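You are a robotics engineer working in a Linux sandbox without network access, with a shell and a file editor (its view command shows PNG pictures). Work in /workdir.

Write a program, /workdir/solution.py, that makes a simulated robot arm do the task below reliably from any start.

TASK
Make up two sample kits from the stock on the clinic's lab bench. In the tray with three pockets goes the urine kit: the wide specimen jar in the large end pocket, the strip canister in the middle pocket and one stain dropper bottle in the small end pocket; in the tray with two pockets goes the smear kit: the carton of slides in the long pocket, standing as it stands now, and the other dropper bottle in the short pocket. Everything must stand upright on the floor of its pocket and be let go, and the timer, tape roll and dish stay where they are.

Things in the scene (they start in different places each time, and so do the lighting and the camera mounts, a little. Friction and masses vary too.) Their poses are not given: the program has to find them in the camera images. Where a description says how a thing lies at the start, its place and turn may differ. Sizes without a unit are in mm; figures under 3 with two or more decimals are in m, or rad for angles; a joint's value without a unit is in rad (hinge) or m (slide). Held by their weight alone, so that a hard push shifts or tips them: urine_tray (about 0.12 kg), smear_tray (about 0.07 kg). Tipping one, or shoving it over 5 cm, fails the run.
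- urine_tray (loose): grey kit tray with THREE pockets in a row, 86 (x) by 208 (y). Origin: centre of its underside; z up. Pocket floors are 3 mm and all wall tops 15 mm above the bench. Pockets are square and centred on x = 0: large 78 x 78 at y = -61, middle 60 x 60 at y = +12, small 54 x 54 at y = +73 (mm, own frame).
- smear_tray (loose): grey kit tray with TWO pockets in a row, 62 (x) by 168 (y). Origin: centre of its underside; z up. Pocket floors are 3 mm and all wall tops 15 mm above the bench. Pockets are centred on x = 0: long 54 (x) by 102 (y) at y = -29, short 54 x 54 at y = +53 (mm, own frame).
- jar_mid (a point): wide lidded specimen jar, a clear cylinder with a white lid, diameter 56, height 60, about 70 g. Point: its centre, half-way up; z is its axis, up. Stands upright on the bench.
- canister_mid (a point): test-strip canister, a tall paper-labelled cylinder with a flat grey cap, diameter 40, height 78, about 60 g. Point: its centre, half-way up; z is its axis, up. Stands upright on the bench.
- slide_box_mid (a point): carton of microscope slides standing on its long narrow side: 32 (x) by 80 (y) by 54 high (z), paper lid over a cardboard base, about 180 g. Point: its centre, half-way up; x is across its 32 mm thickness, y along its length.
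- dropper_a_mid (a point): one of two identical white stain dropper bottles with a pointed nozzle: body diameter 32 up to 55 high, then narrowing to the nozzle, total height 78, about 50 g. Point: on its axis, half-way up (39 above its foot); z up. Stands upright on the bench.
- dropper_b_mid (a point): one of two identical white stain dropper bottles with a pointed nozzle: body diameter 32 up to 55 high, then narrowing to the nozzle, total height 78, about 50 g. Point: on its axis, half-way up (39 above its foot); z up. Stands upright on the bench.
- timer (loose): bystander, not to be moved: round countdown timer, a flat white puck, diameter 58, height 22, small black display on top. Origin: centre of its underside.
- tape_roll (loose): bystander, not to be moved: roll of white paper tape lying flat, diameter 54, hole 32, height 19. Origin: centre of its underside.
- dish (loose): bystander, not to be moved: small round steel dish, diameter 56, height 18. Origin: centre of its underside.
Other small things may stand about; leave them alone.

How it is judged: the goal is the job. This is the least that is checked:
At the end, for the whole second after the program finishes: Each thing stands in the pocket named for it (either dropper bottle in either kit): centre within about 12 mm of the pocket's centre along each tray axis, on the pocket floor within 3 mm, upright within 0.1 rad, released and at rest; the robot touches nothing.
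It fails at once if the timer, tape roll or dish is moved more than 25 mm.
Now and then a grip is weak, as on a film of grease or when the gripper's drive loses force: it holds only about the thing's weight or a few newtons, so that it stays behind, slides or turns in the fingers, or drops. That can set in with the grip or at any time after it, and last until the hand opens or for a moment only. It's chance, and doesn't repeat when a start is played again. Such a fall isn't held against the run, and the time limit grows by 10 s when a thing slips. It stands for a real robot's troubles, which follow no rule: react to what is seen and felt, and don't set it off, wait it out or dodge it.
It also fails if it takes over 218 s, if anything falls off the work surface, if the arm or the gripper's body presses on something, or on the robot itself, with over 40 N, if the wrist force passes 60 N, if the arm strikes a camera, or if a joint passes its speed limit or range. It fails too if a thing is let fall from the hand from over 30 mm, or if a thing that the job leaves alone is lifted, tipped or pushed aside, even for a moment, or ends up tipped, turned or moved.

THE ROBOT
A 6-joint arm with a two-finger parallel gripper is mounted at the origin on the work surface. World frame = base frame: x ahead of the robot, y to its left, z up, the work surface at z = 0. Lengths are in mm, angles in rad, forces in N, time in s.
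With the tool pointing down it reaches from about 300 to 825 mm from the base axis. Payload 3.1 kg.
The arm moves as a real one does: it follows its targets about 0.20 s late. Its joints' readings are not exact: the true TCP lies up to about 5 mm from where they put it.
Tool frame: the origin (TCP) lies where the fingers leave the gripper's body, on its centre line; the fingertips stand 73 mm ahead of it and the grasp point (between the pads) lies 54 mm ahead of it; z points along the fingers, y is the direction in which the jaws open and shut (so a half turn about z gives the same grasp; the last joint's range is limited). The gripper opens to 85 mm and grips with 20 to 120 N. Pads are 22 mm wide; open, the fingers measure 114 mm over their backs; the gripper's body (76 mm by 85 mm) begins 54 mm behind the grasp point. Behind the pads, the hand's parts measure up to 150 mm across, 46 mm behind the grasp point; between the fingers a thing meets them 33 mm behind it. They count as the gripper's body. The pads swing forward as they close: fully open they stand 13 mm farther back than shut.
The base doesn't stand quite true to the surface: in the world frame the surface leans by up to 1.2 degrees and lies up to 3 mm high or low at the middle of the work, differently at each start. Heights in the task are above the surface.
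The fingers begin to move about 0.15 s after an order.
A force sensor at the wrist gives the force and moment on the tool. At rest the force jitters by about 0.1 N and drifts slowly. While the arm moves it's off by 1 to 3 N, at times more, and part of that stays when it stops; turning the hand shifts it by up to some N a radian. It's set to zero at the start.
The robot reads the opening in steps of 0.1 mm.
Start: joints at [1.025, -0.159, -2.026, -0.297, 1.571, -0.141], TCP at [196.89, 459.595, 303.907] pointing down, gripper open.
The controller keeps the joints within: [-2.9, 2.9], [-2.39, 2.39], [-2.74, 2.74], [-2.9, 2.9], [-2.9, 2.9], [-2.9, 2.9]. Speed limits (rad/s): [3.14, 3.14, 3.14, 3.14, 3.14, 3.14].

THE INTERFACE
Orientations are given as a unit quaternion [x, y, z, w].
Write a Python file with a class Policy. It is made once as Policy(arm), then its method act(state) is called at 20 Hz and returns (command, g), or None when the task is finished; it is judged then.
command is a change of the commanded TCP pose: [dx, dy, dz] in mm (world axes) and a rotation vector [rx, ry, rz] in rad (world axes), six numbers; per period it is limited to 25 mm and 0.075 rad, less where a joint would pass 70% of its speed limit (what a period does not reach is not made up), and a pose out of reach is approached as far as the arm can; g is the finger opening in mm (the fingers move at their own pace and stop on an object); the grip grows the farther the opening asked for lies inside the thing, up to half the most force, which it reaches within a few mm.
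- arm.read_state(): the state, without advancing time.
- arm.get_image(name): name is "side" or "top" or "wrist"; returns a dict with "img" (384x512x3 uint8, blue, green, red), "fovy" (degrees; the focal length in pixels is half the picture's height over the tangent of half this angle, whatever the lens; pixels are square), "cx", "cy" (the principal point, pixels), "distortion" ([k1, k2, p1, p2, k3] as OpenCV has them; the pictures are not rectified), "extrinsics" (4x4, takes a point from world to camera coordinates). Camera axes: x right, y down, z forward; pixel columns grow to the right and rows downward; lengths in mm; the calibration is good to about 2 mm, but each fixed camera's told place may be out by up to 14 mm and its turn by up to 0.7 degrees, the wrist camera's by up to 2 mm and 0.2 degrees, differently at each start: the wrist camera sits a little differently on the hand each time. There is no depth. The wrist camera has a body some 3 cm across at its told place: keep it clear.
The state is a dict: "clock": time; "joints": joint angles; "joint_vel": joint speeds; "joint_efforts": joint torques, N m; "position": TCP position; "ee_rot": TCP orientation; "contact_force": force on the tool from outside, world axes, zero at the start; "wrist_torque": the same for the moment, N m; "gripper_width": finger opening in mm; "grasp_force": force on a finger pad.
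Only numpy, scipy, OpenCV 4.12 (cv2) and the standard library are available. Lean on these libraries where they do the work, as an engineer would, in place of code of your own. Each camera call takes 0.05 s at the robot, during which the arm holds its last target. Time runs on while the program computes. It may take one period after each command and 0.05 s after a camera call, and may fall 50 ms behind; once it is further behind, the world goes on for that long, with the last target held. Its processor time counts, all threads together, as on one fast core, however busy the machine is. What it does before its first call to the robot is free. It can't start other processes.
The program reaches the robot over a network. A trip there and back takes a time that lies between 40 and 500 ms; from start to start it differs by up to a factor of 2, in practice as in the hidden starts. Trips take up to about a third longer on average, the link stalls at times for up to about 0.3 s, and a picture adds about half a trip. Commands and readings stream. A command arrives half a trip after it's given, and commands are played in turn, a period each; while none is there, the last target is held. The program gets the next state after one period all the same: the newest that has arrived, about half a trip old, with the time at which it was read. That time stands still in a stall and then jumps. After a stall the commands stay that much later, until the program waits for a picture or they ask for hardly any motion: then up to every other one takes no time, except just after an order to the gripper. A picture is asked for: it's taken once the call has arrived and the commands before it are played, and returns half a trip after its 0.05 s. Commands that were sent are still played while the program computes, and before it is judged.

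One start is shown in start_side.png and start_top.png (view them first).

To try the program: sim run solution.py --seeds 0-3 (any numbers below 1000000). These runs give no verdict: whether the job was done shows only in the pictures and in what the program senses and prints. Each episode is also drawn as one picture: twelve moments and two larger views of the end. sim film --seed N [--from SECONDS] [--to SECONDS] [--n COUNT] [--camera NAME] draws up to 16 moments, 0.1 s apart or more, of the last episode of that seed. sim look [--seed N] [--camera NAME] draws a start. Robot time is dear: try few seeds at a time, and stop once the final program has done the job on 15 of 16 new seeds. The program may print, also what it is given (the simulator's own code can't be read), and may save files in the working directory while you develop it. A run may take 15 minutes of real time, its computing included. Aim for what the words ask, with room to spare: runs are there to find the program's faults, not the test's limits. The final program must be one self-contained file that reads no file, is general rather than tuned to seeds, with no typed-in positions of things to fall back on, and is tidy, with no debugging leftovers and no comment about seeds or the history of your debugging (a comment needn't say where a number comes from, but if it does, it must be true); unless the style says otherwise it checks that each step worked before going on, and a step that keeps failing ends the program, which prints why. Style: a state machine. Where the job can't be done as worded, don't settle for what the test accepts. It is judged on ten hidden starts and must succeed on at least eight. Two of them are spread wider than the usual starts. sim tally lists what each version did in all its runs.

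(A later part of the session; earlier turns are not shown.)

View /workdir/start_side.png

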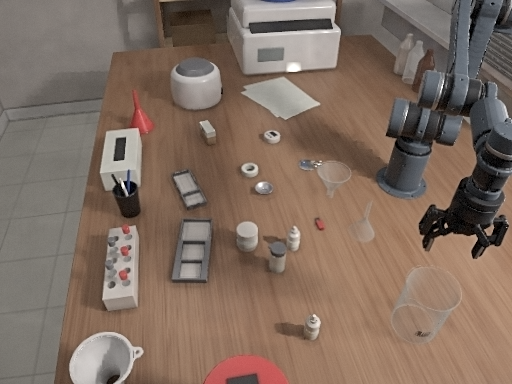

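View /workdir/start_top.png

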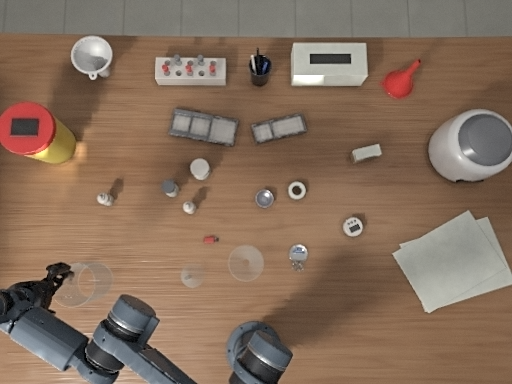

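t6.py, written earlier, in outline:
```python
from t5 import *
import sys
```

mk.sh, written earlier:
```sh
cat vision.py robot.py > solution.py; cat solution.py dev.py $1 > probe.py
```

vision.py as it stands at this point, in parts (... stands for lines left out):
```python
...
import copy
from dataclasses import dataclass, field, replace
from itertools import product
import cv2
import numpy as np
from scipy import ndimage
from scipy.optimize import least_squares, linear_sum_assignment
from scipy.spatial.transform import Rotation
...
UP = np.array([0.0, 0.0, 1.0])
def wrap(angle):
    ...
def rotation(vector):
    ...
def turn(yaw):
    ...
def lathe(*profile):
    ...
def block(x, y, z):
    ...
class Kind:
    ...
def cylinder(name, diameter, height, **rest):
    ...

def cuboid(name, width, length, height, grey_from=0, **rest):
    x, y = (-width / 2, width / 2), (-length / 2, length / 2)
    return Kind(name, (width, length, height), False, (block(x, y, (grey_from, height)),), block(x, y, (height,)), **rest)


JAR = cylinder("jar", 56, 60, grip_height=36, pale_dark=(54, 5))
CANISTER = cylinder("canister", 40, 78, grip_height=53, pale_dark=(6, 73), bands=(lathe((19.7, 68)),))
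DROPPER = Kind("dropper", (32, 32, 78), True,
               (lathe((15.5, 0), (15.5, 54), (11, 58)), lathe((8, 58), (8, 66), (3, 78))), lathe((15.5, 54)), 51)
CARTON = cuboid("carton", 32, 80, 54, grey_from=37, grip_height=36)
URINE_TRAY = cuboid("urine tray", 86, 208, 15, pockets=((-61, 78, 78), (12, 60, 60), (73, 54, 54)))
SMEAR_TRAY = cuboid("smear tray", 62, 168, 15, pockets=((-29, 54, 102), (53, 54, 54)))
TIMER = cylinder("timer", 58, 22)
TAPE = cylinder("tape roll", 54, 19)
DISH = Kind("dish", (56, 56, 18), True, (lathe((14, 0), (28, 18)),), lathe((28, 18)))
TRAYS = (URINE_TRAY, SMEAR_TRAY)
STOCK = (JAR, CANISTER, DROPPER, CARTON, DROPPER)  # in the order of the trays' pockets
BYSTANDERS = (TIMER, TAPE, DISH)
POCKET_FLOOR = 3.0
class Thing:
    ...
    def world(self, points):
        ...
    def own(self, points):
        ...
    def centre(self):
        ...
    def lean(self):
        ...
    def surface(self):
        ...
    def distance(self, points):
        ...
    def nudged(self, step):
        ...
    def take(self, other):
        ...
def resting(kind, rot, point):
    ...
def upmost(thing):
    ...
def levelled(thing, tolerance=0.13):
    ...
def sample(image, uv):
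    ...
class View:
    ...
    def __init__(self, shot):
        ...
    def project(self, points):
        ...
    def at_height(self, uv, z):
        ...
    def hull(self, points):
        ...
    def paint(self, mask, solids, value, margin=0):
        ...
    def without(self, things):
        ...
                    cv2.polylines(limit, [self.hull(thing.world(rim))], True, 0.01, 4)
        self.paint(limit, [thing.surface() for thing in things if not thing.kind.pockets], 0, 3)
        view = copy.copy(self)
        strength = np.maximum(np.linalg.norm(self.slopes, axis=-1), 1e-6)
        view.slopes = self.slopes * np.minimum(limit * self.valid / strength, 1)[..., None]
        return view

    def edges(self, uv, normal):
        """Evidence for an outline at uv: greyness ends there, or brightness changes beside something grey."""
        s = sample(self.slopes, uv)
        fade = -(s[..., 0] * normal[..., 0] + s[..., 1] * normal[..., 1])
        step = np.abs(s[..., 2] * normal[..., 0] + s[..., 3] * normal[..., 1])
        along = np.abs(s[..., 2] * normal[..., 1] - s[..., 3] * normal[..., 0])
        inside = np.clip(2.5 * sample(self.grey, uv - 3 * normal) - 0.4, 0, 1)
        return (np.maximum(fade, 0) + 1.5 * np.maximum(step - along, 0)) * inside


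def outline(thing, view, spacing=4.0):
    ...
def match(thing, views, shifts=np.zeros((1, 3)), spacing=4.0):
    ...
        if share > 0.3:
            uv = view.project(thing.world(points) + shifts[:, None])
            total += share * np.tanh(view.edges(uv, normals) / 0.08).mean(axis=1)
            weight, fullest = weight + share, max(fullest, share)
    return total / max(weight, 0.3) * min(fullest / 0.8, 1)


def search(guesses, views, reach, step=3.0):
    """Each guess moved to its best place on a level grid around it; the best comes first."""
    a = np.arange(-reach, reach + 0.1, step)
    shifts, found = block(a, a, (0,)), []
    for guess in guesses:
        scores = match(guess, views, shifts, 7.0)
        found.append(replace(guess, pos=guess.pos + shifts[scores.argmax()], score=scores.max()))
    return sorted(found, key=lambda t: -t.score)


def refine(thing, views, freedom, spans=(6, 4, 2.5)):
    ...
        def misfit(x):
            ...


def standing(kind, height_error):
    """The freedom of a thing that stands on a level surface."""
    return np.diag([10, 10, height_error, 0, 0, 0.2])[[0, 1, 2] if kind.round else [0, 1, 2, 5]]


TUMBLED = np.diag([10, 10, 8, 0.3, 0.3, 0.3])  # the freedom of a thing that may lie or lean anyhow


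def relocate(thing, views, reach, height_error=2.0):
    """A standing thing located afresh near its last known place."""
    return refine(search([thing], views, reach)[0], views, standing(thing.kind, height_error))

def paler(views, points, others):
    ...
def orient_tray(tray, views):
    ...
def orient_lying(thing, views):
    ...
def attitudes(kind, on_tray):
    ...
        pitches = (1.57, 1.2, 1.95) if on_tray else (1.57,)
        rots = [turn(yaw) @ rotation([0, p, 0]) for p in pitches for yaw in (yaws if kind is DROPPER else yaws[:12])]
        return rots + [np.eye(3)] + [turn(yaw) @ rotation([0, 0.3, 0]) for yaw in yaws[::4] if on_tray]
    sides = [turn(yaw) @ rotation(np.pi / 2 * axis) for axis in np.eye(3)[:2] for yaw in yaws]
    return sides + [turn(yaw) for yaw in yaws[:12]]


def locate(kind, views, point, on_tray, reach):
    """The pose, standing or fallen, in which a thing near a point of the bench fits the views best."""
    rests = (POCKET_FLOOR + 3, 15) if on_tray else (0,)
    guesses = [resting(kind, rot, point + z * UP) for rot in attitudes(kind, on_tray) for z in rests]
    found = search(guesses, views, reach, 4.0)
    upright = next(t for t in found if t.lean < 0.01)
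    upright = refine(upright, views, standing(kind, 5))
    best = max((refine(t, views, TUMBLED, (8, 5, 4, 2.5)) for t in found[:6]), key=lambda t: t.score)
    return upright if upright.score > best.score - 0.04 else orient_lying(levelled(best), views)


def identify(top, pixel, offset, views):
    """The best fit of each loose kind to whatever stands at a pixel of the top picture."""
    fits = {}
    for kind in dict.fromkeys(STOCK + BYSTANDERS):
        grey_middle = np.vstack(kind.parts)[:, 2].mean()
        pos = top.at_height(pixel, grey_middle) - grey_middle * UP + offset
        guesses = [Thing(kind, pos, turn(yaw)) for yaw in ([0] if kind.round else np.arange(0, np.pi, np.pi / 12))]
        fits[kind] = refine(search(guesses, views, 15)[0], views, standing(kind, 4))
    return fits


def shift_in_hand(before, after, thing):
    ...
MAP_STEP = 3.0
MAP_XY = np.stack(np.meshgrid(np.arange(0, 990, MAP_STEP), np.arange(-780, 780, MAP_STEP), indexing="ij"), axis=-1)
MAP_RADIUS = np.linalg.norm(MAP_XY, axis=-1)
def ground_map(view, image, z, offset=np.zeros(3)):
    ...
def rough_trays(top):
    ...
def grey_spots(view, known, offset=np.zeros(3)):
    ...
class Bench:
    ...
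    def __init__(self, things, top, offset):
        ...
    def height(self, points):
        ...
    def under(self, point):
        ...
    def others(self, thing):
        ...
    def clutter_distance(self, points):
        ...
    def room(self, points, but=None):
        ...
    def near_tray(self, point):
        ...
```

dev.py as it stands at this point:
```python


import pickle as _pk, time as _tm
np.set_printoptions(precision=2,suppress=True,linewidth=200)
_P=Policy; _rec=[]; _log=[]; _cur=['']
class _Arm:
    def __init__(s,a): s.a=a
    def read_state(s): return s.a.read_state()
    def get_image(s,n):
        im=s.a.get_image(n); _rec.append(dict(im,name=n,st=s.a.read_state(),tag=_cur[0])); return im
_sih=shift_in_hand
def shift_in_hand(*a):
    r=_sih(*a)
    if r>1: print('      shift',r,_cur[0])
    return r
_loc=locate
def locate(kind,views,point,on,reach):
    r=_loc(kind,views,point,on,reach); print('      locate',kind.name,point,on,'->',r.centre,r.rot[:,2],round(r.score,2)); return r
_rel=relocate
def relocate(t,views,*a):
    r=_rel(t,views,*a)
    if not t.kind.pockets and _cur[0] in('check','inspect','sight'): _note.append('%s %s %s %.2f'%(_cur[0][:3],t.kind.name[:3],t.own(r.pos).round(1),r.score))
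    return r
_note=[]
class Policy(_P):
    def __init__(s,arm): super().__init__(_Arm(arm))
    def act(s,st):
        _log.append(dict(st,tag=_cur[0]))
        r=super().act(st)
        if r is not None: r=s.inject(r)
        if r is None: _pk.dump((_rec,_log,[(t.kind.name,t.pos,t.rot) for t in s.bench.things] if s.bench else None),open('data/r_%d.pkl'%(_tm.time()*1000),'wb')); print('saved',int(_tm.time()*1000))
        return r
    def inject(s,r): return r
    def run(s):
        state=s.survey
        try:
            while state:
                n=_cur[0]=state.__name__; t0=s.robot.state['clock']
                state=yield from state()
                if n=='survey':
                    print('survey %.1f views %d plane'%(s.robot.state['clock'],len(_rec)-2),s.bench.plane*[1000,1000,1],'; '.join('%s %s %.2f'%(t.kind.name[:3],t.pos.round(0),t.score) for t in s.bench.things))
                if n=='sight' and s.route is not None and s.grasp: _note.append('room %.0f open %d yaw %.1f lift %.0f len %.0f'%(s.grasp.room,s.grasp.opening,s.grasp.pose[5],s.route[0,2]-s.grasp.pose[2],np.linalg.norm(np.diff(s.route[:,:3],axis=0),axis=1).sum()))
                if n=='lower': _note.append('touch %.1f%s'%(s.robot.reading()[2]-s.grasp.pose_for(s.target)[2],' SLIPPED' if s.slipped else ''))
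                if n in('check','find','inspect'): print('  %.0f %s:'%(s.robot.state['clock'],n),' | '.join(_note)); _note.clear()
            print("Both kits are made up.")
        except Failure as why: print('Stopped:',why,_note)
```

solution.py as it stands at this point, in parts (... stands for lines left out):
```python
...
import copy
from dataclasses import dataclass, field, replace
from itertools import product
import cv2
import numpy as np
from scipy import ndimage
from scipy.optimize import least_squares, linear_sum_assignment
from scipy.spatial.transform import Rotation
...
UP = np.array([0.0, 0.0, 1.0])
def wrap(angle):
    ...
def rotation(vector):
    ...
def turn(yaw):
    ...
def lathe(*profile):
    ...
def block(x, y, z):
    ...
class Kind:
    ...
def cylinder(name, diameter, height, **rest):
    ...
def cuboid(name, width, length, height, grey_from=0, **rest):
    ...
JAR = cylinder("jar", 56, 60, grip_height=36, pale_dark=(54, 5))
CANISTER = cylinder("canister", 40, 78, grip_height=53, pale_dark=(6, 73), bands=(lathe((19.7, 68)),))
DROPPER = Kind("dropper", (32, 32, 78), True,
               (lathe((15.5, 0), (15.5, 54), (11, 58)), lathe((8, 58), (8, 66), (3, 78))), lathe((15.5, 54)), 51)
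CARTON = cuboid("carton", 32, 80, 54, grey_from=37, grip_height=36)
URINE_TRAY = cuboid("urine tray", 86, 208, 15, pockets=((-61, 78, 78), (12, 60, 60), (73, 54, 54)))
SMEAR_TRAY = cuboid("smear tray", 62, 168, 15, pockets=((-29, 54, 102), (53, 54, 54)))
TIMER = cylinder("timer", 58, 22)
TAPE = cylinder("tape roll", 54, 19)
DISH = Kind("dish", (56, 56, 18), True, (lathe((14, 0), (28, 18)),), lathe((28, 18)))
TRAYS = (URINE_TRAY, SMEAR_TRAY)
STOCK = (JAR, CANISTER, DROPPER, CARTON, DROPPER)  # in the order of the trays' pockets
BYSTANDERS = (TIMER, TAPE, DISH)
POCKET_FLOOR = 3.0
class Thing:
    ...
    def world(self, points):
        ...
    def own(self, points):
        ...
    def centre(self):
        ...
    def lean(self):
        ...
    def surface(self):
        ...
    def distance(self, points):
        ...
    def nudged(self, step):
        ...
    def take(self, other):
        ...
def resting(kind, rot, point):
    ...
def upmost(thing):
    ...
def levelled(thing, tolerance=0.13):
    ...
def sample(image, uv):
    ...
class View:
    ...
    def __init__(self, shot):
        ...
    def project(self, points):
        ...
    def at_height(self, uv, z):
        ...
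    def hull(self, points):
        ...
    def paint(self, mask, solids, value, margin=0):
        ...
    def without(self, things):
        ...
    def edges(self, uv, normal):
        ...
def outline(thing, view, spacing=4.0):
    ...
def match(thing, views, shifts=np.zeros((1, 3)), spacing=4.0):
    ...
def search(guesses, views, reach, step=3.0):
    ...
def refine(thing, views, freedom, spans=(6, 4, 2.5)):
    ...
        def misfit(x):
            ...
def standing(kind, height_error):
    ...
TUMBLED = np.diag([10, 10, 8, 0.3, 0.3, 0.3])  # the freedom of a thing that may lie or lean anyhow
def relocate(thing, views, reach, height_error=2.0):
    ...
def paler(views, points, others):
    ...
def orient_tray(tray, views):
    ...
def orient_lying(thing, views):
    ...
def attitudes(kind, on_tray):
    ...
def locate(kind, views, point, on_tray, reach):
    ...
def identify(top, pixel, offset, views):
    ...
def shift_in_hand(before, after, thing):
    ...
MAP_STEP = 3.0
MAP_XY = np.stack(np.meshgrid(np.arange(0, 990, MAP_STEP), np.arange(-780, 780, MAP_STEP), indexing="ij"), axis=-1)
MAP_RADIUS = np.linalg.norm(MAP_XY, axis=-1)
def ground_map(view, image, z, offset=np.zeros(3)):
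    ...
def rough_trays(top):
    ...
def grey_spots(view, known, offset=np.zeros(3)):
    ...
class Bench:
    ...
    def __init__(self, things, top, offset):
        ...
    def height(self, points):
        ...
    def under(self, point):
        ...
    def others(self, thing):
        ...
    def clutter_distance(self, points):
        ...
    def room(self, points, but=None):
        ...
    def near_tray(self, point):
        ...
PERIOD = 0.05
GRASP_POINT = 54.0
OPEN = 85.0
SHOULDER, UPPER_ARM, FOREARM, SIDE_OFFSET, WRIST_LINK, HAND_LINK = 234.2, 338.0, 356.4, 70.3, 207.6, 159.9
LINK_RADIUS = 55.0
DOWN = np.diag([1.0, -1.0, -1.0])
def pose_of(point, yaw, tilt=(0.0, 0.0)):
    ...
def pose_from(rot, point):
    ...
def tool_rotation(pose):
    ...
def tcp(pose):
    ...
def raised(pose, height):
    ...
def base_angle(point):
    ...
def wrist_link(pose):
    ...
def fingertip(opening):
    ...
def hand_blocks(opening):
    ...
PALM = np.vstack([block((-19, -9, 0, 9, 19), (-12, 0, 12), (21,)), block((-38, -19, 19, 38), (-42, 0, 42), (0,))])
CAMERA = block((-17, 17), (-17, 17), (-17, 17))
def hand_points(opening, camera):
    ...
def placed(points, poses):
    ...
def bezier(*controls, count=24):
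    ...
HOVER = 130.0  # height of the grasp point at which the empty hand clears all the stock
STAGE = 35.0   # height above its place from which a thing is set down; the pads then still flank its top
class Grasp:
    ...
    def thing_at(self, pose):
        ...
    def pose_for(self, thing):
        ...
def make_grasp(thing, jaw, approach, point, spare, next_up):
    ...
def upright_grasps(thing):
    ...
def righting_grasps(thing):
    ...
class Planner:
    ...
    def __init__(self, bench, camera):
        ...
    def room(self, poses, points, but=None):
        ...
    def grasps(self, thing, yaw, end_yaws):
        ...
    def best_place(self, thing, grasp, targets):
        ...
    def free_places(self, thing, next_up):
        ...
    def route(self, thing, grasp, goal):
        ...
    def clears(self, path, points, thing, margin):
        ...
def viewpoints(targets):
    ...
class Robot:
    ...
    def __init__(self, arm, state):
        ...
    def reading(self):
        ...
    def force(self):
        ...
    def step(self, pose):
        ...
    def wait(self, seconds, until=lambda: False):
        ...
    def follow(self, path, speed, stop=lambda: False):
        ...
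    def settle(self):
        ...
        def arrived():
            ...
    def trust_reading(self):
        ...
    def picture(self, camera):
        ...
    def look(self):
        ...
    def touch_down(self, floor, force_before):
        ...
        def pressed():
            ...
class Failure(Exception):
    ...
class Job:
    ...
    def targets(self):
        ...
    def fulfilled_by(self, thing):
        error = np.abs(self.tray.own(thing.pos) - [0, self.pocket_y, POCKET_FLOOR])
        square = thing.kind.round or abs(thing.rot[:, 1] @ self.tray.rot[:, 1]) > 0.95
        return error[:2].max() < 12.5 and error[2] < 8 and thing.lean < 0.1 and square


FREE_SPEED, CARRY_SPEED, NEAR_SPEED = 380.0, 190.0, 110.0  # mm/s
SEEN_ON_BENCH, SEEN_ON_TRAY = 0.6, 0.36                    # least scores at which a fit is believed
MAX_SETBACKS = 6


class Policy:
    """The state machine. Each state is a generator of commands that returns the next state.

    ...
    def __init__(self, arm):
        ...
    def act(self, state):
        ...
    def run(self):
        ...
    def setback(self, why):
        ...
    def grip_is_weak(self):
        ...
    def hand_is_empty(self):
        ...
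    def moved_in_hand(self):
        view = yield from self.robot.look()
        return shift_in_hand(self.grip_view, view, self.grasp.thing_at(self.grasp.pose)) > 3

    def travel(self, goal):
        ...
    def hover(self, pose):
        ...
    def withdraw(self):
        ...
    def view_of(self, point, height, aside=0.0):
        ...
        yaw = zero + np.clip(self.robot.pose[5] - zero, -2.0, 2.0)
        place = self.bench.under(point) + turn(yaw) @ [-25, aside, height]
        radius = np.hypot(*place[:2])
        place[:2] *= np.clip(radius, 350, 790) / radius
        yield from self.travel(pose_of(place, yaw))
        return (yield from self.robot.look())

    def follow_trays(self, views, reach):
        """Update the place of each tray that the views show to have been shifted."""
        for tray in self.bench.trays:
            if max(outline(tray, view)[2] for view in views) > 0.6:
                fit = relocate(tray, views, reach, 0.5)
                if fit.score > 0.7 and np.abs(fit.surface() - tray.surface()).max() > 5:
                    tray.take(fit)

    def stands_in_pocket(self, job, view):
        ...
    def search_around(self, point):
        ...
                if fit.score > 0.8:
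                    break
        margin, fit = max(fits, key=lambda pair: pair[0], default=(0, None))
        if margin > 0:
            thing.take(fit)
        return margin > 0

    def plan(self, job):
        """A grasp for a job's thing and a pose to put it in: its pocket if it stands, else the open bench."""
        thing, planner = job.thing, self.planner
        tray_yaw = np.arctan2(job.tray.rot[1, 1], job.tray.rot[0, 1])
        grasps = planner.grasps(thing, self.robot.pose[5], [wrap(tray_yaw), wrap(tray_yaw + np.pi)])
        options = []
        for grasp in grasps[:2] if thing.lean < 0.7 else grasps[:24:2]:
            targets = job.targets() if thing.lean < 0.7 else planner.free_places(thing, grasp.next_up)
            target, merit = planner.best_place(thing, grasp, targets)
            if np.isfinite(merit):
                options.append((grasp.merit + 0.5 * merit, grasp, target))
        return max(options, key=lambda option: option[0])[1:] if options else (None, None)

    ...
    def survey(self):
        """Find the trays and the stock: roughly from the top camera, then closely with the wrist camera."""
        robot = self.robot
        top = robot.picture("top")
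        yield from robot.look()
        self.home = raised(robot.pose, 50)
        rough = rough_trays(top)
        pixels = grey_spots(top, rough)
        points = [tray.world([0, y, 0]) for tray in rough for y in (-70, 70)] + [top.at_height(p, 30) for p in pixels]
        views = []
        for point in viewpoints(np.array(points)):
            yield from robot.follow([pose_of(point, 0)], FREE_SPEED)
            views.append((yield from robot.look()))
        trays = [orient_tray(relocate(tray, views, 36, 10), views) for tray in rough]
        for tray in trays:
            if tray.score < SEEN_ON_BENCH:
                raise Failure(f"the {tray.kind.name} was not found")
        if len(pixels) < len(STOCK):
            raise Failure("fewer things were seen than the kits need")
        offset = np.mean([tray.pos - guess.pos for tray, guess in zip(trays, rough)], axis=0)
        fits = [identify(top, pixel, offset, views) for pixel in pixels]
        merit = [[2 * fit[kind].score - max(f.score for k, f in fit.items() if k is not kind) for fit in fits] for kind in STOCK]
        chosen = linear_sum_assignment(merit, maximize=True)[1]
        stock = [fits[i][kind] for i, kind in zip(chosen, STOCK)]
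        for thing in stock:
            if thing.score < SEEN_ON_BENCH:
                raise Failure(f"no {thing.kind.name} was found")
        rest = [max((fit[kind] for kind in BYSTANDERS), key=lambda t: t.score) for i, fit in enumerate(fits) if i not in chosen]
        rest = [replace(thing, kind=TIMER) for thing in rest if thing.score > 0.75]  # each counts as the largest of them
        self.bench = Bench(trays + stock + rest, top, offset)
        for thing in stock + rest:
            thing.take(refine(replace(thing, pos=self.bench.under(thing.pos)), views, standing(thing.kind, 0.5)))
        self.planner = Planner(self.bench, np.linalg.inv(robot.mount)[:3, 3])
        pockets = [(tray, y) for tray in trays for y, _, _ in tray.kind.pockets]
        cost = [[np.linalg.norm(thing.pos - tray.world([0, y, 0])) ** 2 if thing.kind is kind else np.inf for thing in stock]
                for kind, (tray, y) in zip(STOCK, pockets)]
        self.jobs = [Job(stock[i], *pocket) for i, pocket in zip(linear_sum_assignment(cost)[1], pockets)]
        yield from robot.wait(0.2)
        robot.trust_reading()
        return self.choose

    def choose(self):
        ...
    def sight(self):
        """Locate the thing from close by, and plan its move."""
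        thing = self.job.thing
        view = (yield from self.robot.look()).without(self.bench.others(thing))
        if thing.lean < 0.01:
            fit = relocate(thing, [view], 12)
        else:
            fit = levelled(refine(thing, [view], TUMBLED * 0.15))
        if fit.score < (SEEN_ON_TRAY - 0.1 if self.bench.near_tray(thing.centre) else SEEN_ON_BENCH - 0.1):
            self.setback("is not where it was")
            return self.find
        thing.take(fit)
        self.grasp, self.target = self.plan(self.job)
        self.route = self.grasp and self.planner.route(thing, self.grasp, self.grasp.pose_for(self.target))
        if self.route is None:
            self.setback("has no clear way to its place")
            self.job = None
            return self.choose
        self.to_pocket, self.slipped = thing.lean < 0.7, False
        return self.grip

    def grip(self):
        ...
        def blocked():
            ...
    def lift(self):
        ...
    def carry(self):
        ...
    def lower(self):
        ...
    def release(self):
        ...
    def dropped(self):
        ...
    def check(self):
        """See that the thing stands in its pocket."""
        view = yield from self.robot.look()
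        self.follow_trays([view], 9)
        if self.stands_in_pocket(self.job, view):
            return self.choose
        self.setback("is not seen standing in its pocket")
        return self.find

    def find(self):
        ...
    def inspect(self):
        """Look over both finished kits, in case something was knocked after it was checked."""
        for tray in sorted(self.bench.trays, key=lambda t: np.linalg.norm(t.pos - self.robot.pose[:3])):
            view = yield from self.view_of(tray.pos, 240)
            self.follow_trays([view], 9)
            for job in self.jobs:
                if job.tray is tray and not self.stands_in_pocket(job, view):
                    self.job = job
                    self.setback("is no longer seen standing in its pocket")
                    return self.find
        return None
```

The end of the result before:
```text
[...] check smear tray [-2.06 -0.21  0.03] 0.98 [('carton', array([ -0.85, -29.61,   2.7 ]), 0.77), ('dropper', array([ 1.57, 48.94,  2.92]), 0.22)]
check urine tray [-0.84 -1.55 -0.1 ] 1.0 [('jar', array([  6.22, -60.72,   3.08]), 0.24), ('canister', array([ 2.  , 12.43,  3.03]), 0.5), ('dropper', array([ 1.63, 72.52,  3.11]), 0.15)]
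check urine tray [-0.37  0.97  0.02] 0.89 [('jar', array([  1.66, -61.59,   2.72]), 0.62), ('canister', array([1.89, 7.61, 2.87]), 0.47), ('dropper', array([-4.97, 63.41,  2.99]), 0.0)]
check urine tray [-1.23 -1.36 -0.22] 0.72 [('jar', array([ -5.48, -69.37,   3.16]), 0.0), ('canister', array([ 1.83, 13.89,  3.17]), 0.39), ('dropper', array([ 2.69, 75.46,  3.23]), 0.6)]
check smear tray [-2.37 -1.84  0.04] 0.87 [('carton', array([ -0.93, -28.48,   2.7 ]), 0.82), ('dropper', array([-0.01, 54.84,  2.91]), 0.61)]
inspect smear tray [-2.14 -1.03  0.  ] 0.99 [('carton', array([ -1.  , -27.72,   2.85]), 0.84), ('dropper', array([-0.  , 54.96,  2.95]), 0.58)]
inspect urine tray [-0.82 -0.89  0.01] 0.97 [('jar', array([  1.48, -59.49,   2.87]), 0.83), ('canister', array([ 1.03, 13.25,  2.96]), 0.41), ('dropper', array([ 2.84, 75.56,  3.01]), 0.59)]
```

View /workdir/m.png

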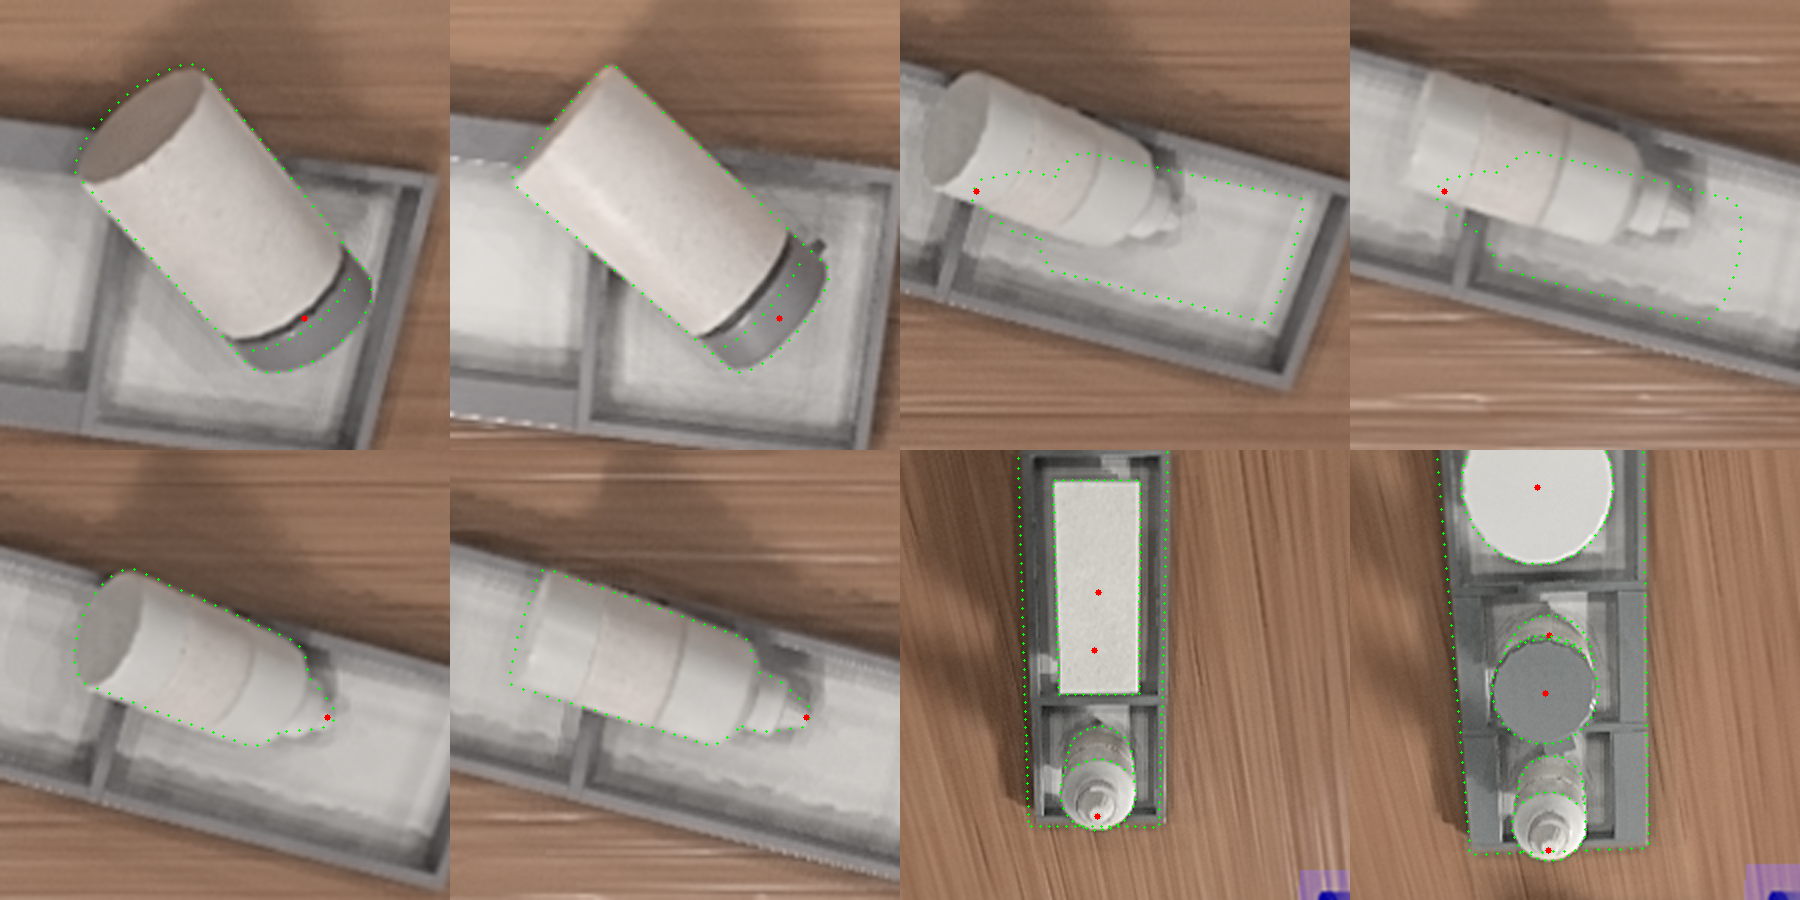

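```bash
cd /workdir; python3 - <<'E'
s=open('vision.py').read()
s=s.replace('''    def edges(self''','''    def occupied(self, things):
        """For each pixel, the evidence (-1 to 1) that it shows something other than the bench and these things."""
        evidence = np.clip(3 * self.grey - 1, -1, 1)
        for tray in (thing for thing in things if thing.kind.pockets):
            walls = np.zeros_like(self.valid)
            self.paint(walls, [tray.surface()], 1)
            evidence[cv2.dilate(walls, np.ones((3, 3))) > 0] = 0
            for y, w, l in tray.kind.pockets:
                self.paint(walls, [tray.world(block((-w / 2, w / 2), (y - l / 2, y + l / 2), (POCKET_FLOOR,)))], 0)
            walls = (cv2.erode(walls, np.ones((3, 3))) & self.valid) > 0
            if walls.any():
                evidence[walls] = np.clip((self.light[walls] - np.percentile(self.light[walls], 60) - 0.2) * 10, -1, 1)
        self.paint(evidence, [thing.surface() for thing in things if not thing.kind.pockets], -0.5)
        return evidence * self.valid

    def edges(self''')
s=s.replace('''def search(guesses, views, reach, step=3.0):
    """Each guess moved to its best place on a level grid around it; the best comes first."""
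''','''def filling(thing, views, maps, shifts=np.zeros((1, 3))):
    """The mean, over a thing's inside, of one evidence map per view; for each of several shifts of it."""
    solid = thing.kind.parts[0]
    inside = thing.world(solid.mean(axis=0) + 0.85 * (solid - solid.mean(axis=0)))
    inside = (inside + np.roll(inside, len(inside) // 2, axis=0) * 0)[::2] if 0 else inside
    inside = np.linspace(inside[::len(inside) // 8], inside[::-len(inside) // 8], 5).reshape(-1, 3)
    return np.mean([sample(m, view.project(inside + shifts[:, None])).mean(axis=1) for view, m in zip(views, maps)], axis=0)


def search(guesses, views, reach, step=3.0, maps=None):
    """Each guess moved to its best place on a level grid around it; the best comes first."""
''')
s=s.replace('''    solid = thing.kind.parts[0]
    inside = thing.world(solid.mean(axis=0) + 0.85 * (solid - solid.mean(axis=0)))
    inside = (inside + np.roll(inside, len(inside) // 2, axis=0) * 0)[::2] if 0 else inside
    inside = np.linspace(inside[::len(inside) // 8], inside[::-len(inside) // 8], 5).reshape(-1, 3)
''','''    low, high = thing.kind.parts[0].min(axis=0), thing.kind.parts[0].max(axis=0)
    inside = thing.world(low + (high - low) * block((0.2, 0.5, 0.8), (0.2, 0.5, 0.8), (0.08, 0.36, 0.64, 0.92)))
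''')
s=s.replace("        scores = match(guess, views, shifts, 7.0)\n","        scores = match(guess, views, shifts, 7.0) + (FILL_WEIGHT * filling(guess, views, maps, shifts) if maps else 0)\n")
s=s.replace("def filling(","FILL_WEIGHT = 0.5\n\n\ndef filling(")
a=s.index("def locate("); b=s.index("def identify(")
s=s[:a]+'''def locate(kind, views, maps, point, on_tray):
    """The pose, standing or fallen, in which a thing near a point of the bench best fits the views and their maps."""
    def settled(guess, freedom):
        fit = refine(guess, views, freedom, (7, 4, 2.5))
        return replace(fit, score=fit.score + FILL_WEIGHT * float(filling(fit, views, maps)[0]))

    rests = (POCKET_FLOOR, 12) if on_tray else (0,)
    guesses = [resting(kind, rot, point + z * UP) for rot in attitudes(kind, on_tray) for z in rests]
    found = search(guesses, views, 36, 4.0, maps)
    upright = settled(next(t for t in found if t.lean < 0.01), standing(kind, 4))
    best = max((settled(t, TUMBLED) for t in found[:8]), key=lambda t: t.score)
    return upright if upright.score > best.score - 0.05 else orient_lying(levelled(best), views)


'''+s[b:]
s=s.replace("lathe((19.7, 68))","lathe((19.7, 66))")
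s=s.replace("TUMBLED = np.diag([10, 10, 8,","TUMBLED = np.diag([10, 10, 4,")
open('vision.py','w').write(s)
E
cat > t7.py <<'E'
from t6 import *
def L(kind,V,T,p,on):
    t0=time.time(); t=locate(kind,[v.without(T) for v in V],[v.occupied(T) for v in V],p,on); t.dt=time.time()-t0; return t
rec,log,th=load(1799222574148)
T=[Thing(KN[n],p,r) for n,p,r in th]; V=[mk(r) for r in rec if r['tag']=='find']
for y in (-61,12): 
    t=L(JAR,V,[t for t in T if t.kind is not JAR],T[0].world([0,y,0]),True); print('jar',t.centre,t.rot[:,2],t.score,t.dt)
rec,log=pickle.load(open(sorted(glob.glob('data/v2_*'))[-1],'rb'))
F=[r for r in rec if r['tag'].startswith('find')]
trays=[Thing(URINE_TRAY,np.array([548.12,-88.34,-2.36]),turn(-.12)),Thing(SMEAR_TRAY,np.array([597.51,234.66,-1.31]),turn(-.25))]
out=[]
for i,kind in enumerate((JAR,CANISTER,DROPPER,DROPPER,CARTON)):
    V=[mk(r) for r in F[2*i:2*i+2]]; g=np.array(eval(F[2*i]['tag'].split(' ',2)[2])); g[2]=-1
    T=[relocate(t,V,9) if i in(1,3) and k==i//2 else t for k,t in enumerate(trays)]
    t=L(kind,V,T,g+[0,(-20,-30,-20,0,20)[i],0],i in(1,3)); print(kind.name,t.centre,t.rot[:,2],t.score,t.dt)
    if i in(1,3):
        out+=[draw(v,[t],sz=150) for v in V]
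        for y in (-60,70): print('  decoy',[round(L(k,V,T+[t],T[i//2].world([0,y,0]),True).score,2) for k in (JAR,CANISTER,DROPPER,CARTON)])
cv2.imwrite('m.png',np.hstack(out))
E
OMP_NUM_THREADS=1 python3 t7.py
```

View /workdir/m.png

```text
jar [ 678.27 -142.36   34.55] [0. 0. 1.] 0.45915620867162943 0.4508061408996582
jar [689.13 -65.3   38.95] [-0.21 -0.98 -0.  ] 0.5125089053745061 0.4182395935058594
jar [418.9  135.82  26.58] [-0.01 -1.    0.  ] 1.2793443202972412 0.16760468482971191
canister [ 565.91 -132.83   25.21] [-0.68 -0.7  -0.2 ] 0.6080551706254482 0.45542454719543457
  decoy [0.18, 0.16, 0.21, 0.21]
  decoy [0.29, 0.26, 0.18, 0.32]
dropper [479.59 326.71  17.75] [-0. -1. -0.] 1.4262540936470032 0.1967923641204834
dropper [610.   231.05  19.5 ] [-0.36 -0.88 -0.31] 0.3945100102573633 0.6231012344360352
  decoy [0.15, 0.17, 0.11, 0.25]
  decoy [0.07, 0.17, 0.16, 0.23]
carton [ 626.3  -237.66   21.12] [0. 0. 1.] 1.4574893712997437 0.30443501472473145
```

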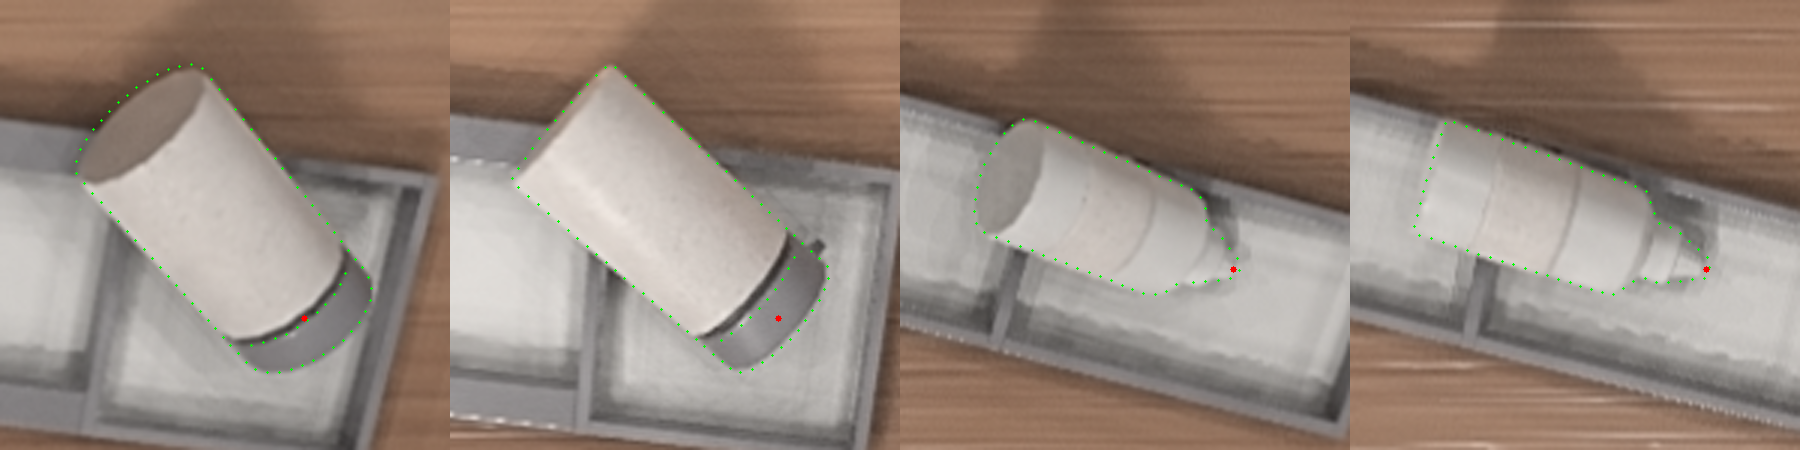

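```bash
cd /workdir; python3 - <<'E'
s=open('robot.py').read()
a=s.index("    def follow_trays("); b=s.index("    def plan(self")
s=s[:a]+'''    def trays_as_seen(self, views, reach):
        """Each tray's pose as these views have it. A tray that has plainly been shifted keeps the new pose."""
        views = [view.without([t for t in self.bench.things if not t.kind.pockets]) for view in views]
        seen = {}
        for tray in self.bench.trays:
            fit = relocate(tray, views, reach, 0.5)
            seen[tray] = fit if fit.score > 0.5 and max(outline(fit, view)[2] for view in views) > 0.6 else tray
            if np.abs(seen[tray].surface() - tray.surface()).max() > 7:
                tray.take(fit)
        return seen

    def stands_in_pocket(self, job, view, trays):
        local = replace(job, tray=trays[job.tray])
        view = view.without([trays.get(thing, thing) for thing in self.bench.others(job.thing)])
        fit = relocate(local.targets()[0], [view], 12, 0.5)
        job.done = fit.score > SEEN_ON_TRAY and local.fulfilled_by(fit)
        if job.done:
            job.thing.take(fit)
        return job.done

    def search_around(self, point):
        """Look for the current thing around a point of the bench; returns whether it was found."""
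        thing, bench, views = self.job.thing, self.bench, []
        for aside in (-65, 65):
            views.append((yield from self.view_of(point, 190, aside)))
        trays = self.trays_as_seen(views, 24)
        others = [trays.get(other, other) for other in bench.others(thing)]
        spots = [view.at_height(pixel, 20) for view in views for pixel in grey_spots(view, others)]
        spots += [tray.world([0, y, 0]) for tray in bench.trays for y, _, _ in tray.kind.pockets
                  if tray.distance(bench.under(point)) < 70]
        maps, views = [view.occupied(others) for view in views], [view.without(others) for view in views]
        tried, fits = [], []
        for spot in sorted(map(bench.under, [point] + spots), key=lambda p: np.linalg.norm(p[:2] - point[:2])):
            if len(tried) < 5 and bench.clutter_distance(spot) > 5 and all(np.linalg.norm(spot - p) > 28 for p in tried):
                tried.append(spot)
                fit = locate(thing.kind, views, maps, spot, bench.near_tray(spot))
                if fit.score > (SEEN_ON_TRAY if bench.near_tray(fit.centre) else SEEN_ON_BENCH + 0.5 * FILL_WEIGHT):
                    fits.append(fit)
                    if fit.score > 1.1 or (len(tried) == 1 and self.job.fulfilled_by(fit)):
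                        break
        if fits:
            thing.take(max(fits, key=lambda t: t.score))
        return bool(fits)

'''+s[b:]
s=s.replace('''        self.follow_trays([view], 9)
        if self.stands_in_pocket(self.job, view):''','''        if self.stands_in_pocket(self.job, view, self.trays_as_seen([view], 9)):''')
s=s.replace('''            self.follow_trays([view], 9)
''','''            trays = self.trays_as_seen([view], 9)
''').replace("self.stands_in_pocket(job, view):","self.stands_in_pocket(job, view, trays):")
s=s.replace("SEEN_ON_BENCH, SEEN_ON_TRAY = 0.6, 0.36 ","SEEN_ON_BENCH, SEEN_ON_TRAY = 0.6, 0.33 ")
s=s.replace('''        rest = [replace(thing, kind=TIMER) for thing in rest if thing.score > 0.75]  # each counts as the largest of them
        self.bench = Bench(trays + stock + rest, top, offset)
        for thing in stock + rest:
            thing.take(refine(replace(thing, pos=self.bench.under(thing.pos)), views, standing(thing.kind, 0.5)))
''','''        rest = [replace(thing, kind=TIMER) for thing in rest if thing.score > 0.75]  # each counts as the largest of them
        self.bench = Bench(trays + stock + rest, top, offset)
        for thing in stock + rest:
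            thing.pos = self.bench.under(thing.pos)
''')
s=s.replace('''        view = (yield from self.robot.look()).without(self.bench.others(thing))
''','''        view = yield from self.robot.look()
        trays = self.trays_as_seen([view], 9) if self.bench.near_tray(thing.centre) else {}
        view = view.without([trays.get(other, other) for other in self.bench.others(thing)])
''')
open('robot.py','w').write(s)
s=open('dev.py').read()
s=s.replace("def locate(kind,views,point,on,reach):\n    r=_loc(kind,views,point,on,reach)","def locate(kind,views,maps,point,on):\n    r=_loc(kind,views,maps,point,on)")
open('dev.py','w').write(s)
E
cat > inj.py <<'E'

# test harness only: let each thing go once, part of the way through its carry
import random as _rnd
_P2=Policy
class Policy(_P2):
    dropped_jobs=None; n=0; until=-1
    def inject(s,r):
        if s.dropped_jobs is None: s.dropped_jobs=set(); s.frac=_rnd.uniform(.2,1.0)
        if _cur[0]=='carry' and s.job not in s.dropped_jobs and len(s.dropped_jobs)<4:
            a,b=s.route[0,:2],s.route[-1,:2]
            if np.linalg.norm(s.robot.pose[:2]-b)<(1.02-s.frac)*np.linalg.norm(a-b):
                s.dropped_jobs.add(s.job); s.n=5; print('  INJECT',s.job.thing.kind.name,round(s.frac,2),s.robot.pose); s.frac=_rnd.uniform(.2,1.0)
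        if s.n>0:
            s.n-=1; return r[0],s.grasp.width+3
        return r
E
sh mk.sh inj.py; sim run probe.py --seeds 14-15
```

```text
seed 14: ran (127.48 s, 7.63 s of it while the program computed)
  peaks (forces smoothed over 0.04 s; joint_speed as a share of its limit): {'wrist_N': 16.32, 'joint_speed': 0.45}
  printed:
    survey 15.4 views 8 plane [ 0.39 -3.03 -1.41] uri [690. -79.  -1.] 0.99; sme [673. 246.  -1.] 0.97; jar [ 486. -249.   -1.] 0.98; can [559. 165.  -2.] 0.88; dro [ 426. -363.   -0.] 0.99; car [ 541. -129.   -1.] 0.98; dro [356. 286.  -2.] 0.87; tim [412. 206.  -2.] 0.99; tim [ 513. -331.   -0.] 1.00; tim [557. 394.  -3.] 0.99
      INJECT dropper 0.96 [665.96 -27.57  89.57   0.     0.    -1.36]
          shift inf lower
    26 s: the dropper fell from the fingers
          locate dropper [677.31 -12.43  -1.27] True -> [671.85 -31.37  17.73] [ 0.03 -1.   -0.  ] 0.24
          locate dropper [688.21 -67.06  -1.1 ] True -> [687.07 -82.26  28.73] [ 0.26 -0.84  0.48] 0.26
          locate dropper [ 700.99 -138.93   -0.88] True -> [ 664.99 -174.93   41.12] [0. 0. 1.] 0.0
          locate dropper [512.42  27.38  -1.45] False -> [513.17  45.23  21.86] [-0.04  1.   -0.  ] 1.12
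      29 find: sig dro [-0.2  0.   0.2] 0.95 | room 27 open 54 yaw -0.8 lift 39 len 525 | touch 37.2 SLIPPED
    33 s: the dropper is not where it was
          locate dropper [513.17  45.23  -1.51] False -> [505.65  46.89  14.09] [-0.01  1.   -0.  ] 1.5
      36 find: room 15 open 52 yaw -1.5 lift 62 len 525
          locate dropper [480.    90.    -1.66] False -> [480.32  91.5   36.21] [0. 0. 1.] 1.46
      52 find: room 12 open 52 yaw -1.6 lift 62 len 34 | touch 0.2
      64 check: sig dro [0.  0.1 0.2] 0.98 | room 38 open 54 yaw -1.6 lift 41 len 220 | touch 1.0 | che dro [-0.1 -0.9 -0. ] 0.48
      INJECT carton 0.23 [571.04 -51.15  81.5    0.     0.    -0.43]
    72 s: the carton fell from the fingers
          locate carton [589.79 -12.56  -1.3 ] False -> [586.   -52.18  24.86] [-0.  0.  1.] 1.49
      75 find: sig car [-0.6  0.8 -0.5] 0.98 | room 33 open 54 yaw -0.1 lift 40 len 372
          shift 2 lift
      88 check: sig car [-1.  -0.2 -0.7] 0.99 | room 25 open 54 yaw -0.5 lift 41 len 285 | touch 0.1 | che car [-1.1 -8.4 -0.2] 0.60
      INJECT canister 0.34 [579.84  66.84  91.57   0.     0.    -1.34]
    94 s: the canister is loose in the fingers
    96 s: the canister fell from the fingers
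          locate canister [588.81   5.51  -1.36] False -> [592.52 -11.06  17.85] [ 0.2  -0.98 -0.  ] 1.37
      98 find: sig can [-0.2  0.5 -2.2] 0.89 | room 43 open 62 yaw -1.3 lift 43 len 305 | touch 43.7 SLIPPED
      INJECT jar 0.78 [ 654.36 -162.5    74.57    0.      0.     -1.38]
          shift 34 lower
          locate jar [ 700.99 -138.93   -0.88] True -> [ 694.79 -146.37   31.19] [0. 0. 1.] 0.73
      112 find: sig jar [-1.2  1.3 -1. ] 0.98 | room 31 open 78 yaw -1.3 lift 40 len 242 | touch 32.5 SLIPPED
      126 check: sig dro [-0.9 -0.  -0.1] 0.95 | room 41 open 54 yaw -1.6 lift 41 len 312 | touch 1.1 | che dro [ 0.5  1.5 -0. ] 0.54
    Stopped: there is no room or reach to move the canister []
    saved 1799222860369
seed 15: ran (178.02 s, 10.03 s of it while the program computed)
  peaks (forces smoothed over 0.04 s; joint_speed as a share of its limit): {'wrist_N': 19.83, 'joint_speed': 0.47}
  printed:
    survey 18.3 views 9 plane [-0.31  9.41 -5.93] uri [563.  88.  -4.] 0.95; sme [648. -71.  -7.] 0.94; jar [521. 285.  -3.] 0.91; can [399. 325.  -2.] 0.84; dro [ 375. -394.   -9.] 0.98; car [390. 156.  -4.] 0.96; dro [ 424. -127.   -7.] 0.90; tim [ 277. -133.   -7.] 0.85; tim [ 433. -197.   -7.] 1.00; tim [443.  39.  -5.] 0.99; tim [ 548. -384.   -9.] 0.99
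      INJECT dropper 0.55 [ 526.09 -190.2    83.66    0.      0.      1.17]
    27 s: the dropper is loose in the fingers
    29 s: the dropper fell from the fingers
          locate dropper [ 569.65 -127.71   -6.81] False -> [ 566.42 -111.49   10.12] [ 0.99  0.16 -0.  ] 1.43
      31 find: sig dro [ 1.6 -1.  -0.5] 0.95 | room 40 open 54 yaw 0.8 lift 42 len 467 | touch 42.1 SLIPPED
          locate dropper [540.   -90.    -6.45] False -> [540.83 -89.94  32.52] [0. 0. 1.] 1.45
      49 find: room 13 open 52 yaw 0.2 lift 45 len 32 | touch 1.8
      61 check: sig dro [ 0.5 -0.6  0.5] 0.95 | room 39 open 54 yaw 1.3 lift 39 len 132 | touch 2.8 | che dro [1.1 1.4 0. ] 0.49
      INJECT dropper 0.63 [519.74  48.32  86.91   0.     0.     1.33]
    71 s: the dropper fell from the fingers
          locate dropper [545.09  91.58  -4.74] True -> [564.11  84.67  27.17] [-0.25 -0.97 -0.  ] 0.33
          locate dropper [549.57  28.33  -5.34] True -> [547.21  44.09  37.08] [0. 0. 1.] 0.46
          locate dropper [580.16 158.79  -4.12] True -> [576.45 162.19  13.59] [ 0.23  0.97 -0.  ] 0.37
      73 find: sig dro [-1.1 -2.2  0.4] 0.96 | room 28 open 54 yaw 1.3 lift 42 len 328
      87 check: sig dro [ 0.6  0.3 -0.2] 0.45 | room 24 open 54 yaw 1.3 lift 38 len 119 | touch 1.0 | che dro [0.8 3.  0. ] 0.50
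      INJECT jar 0.58 [502.69 126.21  71.91   0.     0.     1.33]
          locate jar [549.57  28.33  -5.34] True -> [549.74  36.98  28.81] [0. 0. 1.] 0.41
      100 find: sig jar [-1.  -1.5  0.7] 0.97 | room 32 open 78 yaw 1.3 lift 38 len 271 | touch 34.4 SLIPPED
      INJECT carton 0.8 [573.85 -67.37  77.05   0.     0.     1.18]
    112 s: the carton fell from the fingers
          locate carton [618.24 -78.67  -6.37] True -> [583.26 -79.62  33.65] [-0.92  0.35 -0.19] 1.26
      114 find: sig car [-0.6 -1.   1.1] 1.00 | room 34 open 54 yaw -0.0 lift 37 len 457
    122 s: the carton was not gripped firmly
          locate carton [583.57 -78.95  -6.36] True -> [578.58 -75.53  19.73] [0. 0. 1.] 1.42
      125 find: room 29 open 74 yaw 1.3 lift 37 len 62
      138 check: sig car [-0.4 -0.6  0.8] 0.96 | room 15 open 54 yaw 1.2 lift 39 len 71 | touch 0.8 | che car [-1.2  2.  -0. ] 0.88
    145 s: the canister was not gripped firmly
    150 s: the canister slipped as it was lifted
          locate canister [398.17 321.72  -2.53] False -> [397.02 322.42  37.28] [0. 0. 1.] 1.29
      160 find: sig can [ 0.3 -3.9 -0.1] 0.89 | room 45 open 62 yaw 1.3 lift 38 len 290 | sig can [-0.9  0.3  0. ] 0.90 | room 45 open 62 yaw 1.3 lift 38 len 291 | touch -1.9 SLIPPED
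      173 check: sig can [ 0.6 -0.2 -0.7] 0.89 | room 45 open 62 yaw 1.3 lift 38 len 292 | touch -1.1 | che can [-0.   1.9  0. ] 0.41
      176 inspect: ins jar [-1.8  7.4 -0. ] 0.41 | ins can [-0.2  2.2 -0. ] 0.49 | ins dro [ 0.7  3.2 -0. ] 0.57 | ins car [-1.2  1.9 -0. ] 0.82 | ins dro [1.2 2.3 0. ] 0.51
    Both kits are made up.
    saved 1799222935826
seed 14 drawn, picture: /workdir/pics/film_12_14.png
seed 15 drawn, picture: /workdir/pics/film_12_15.png
2 run
```

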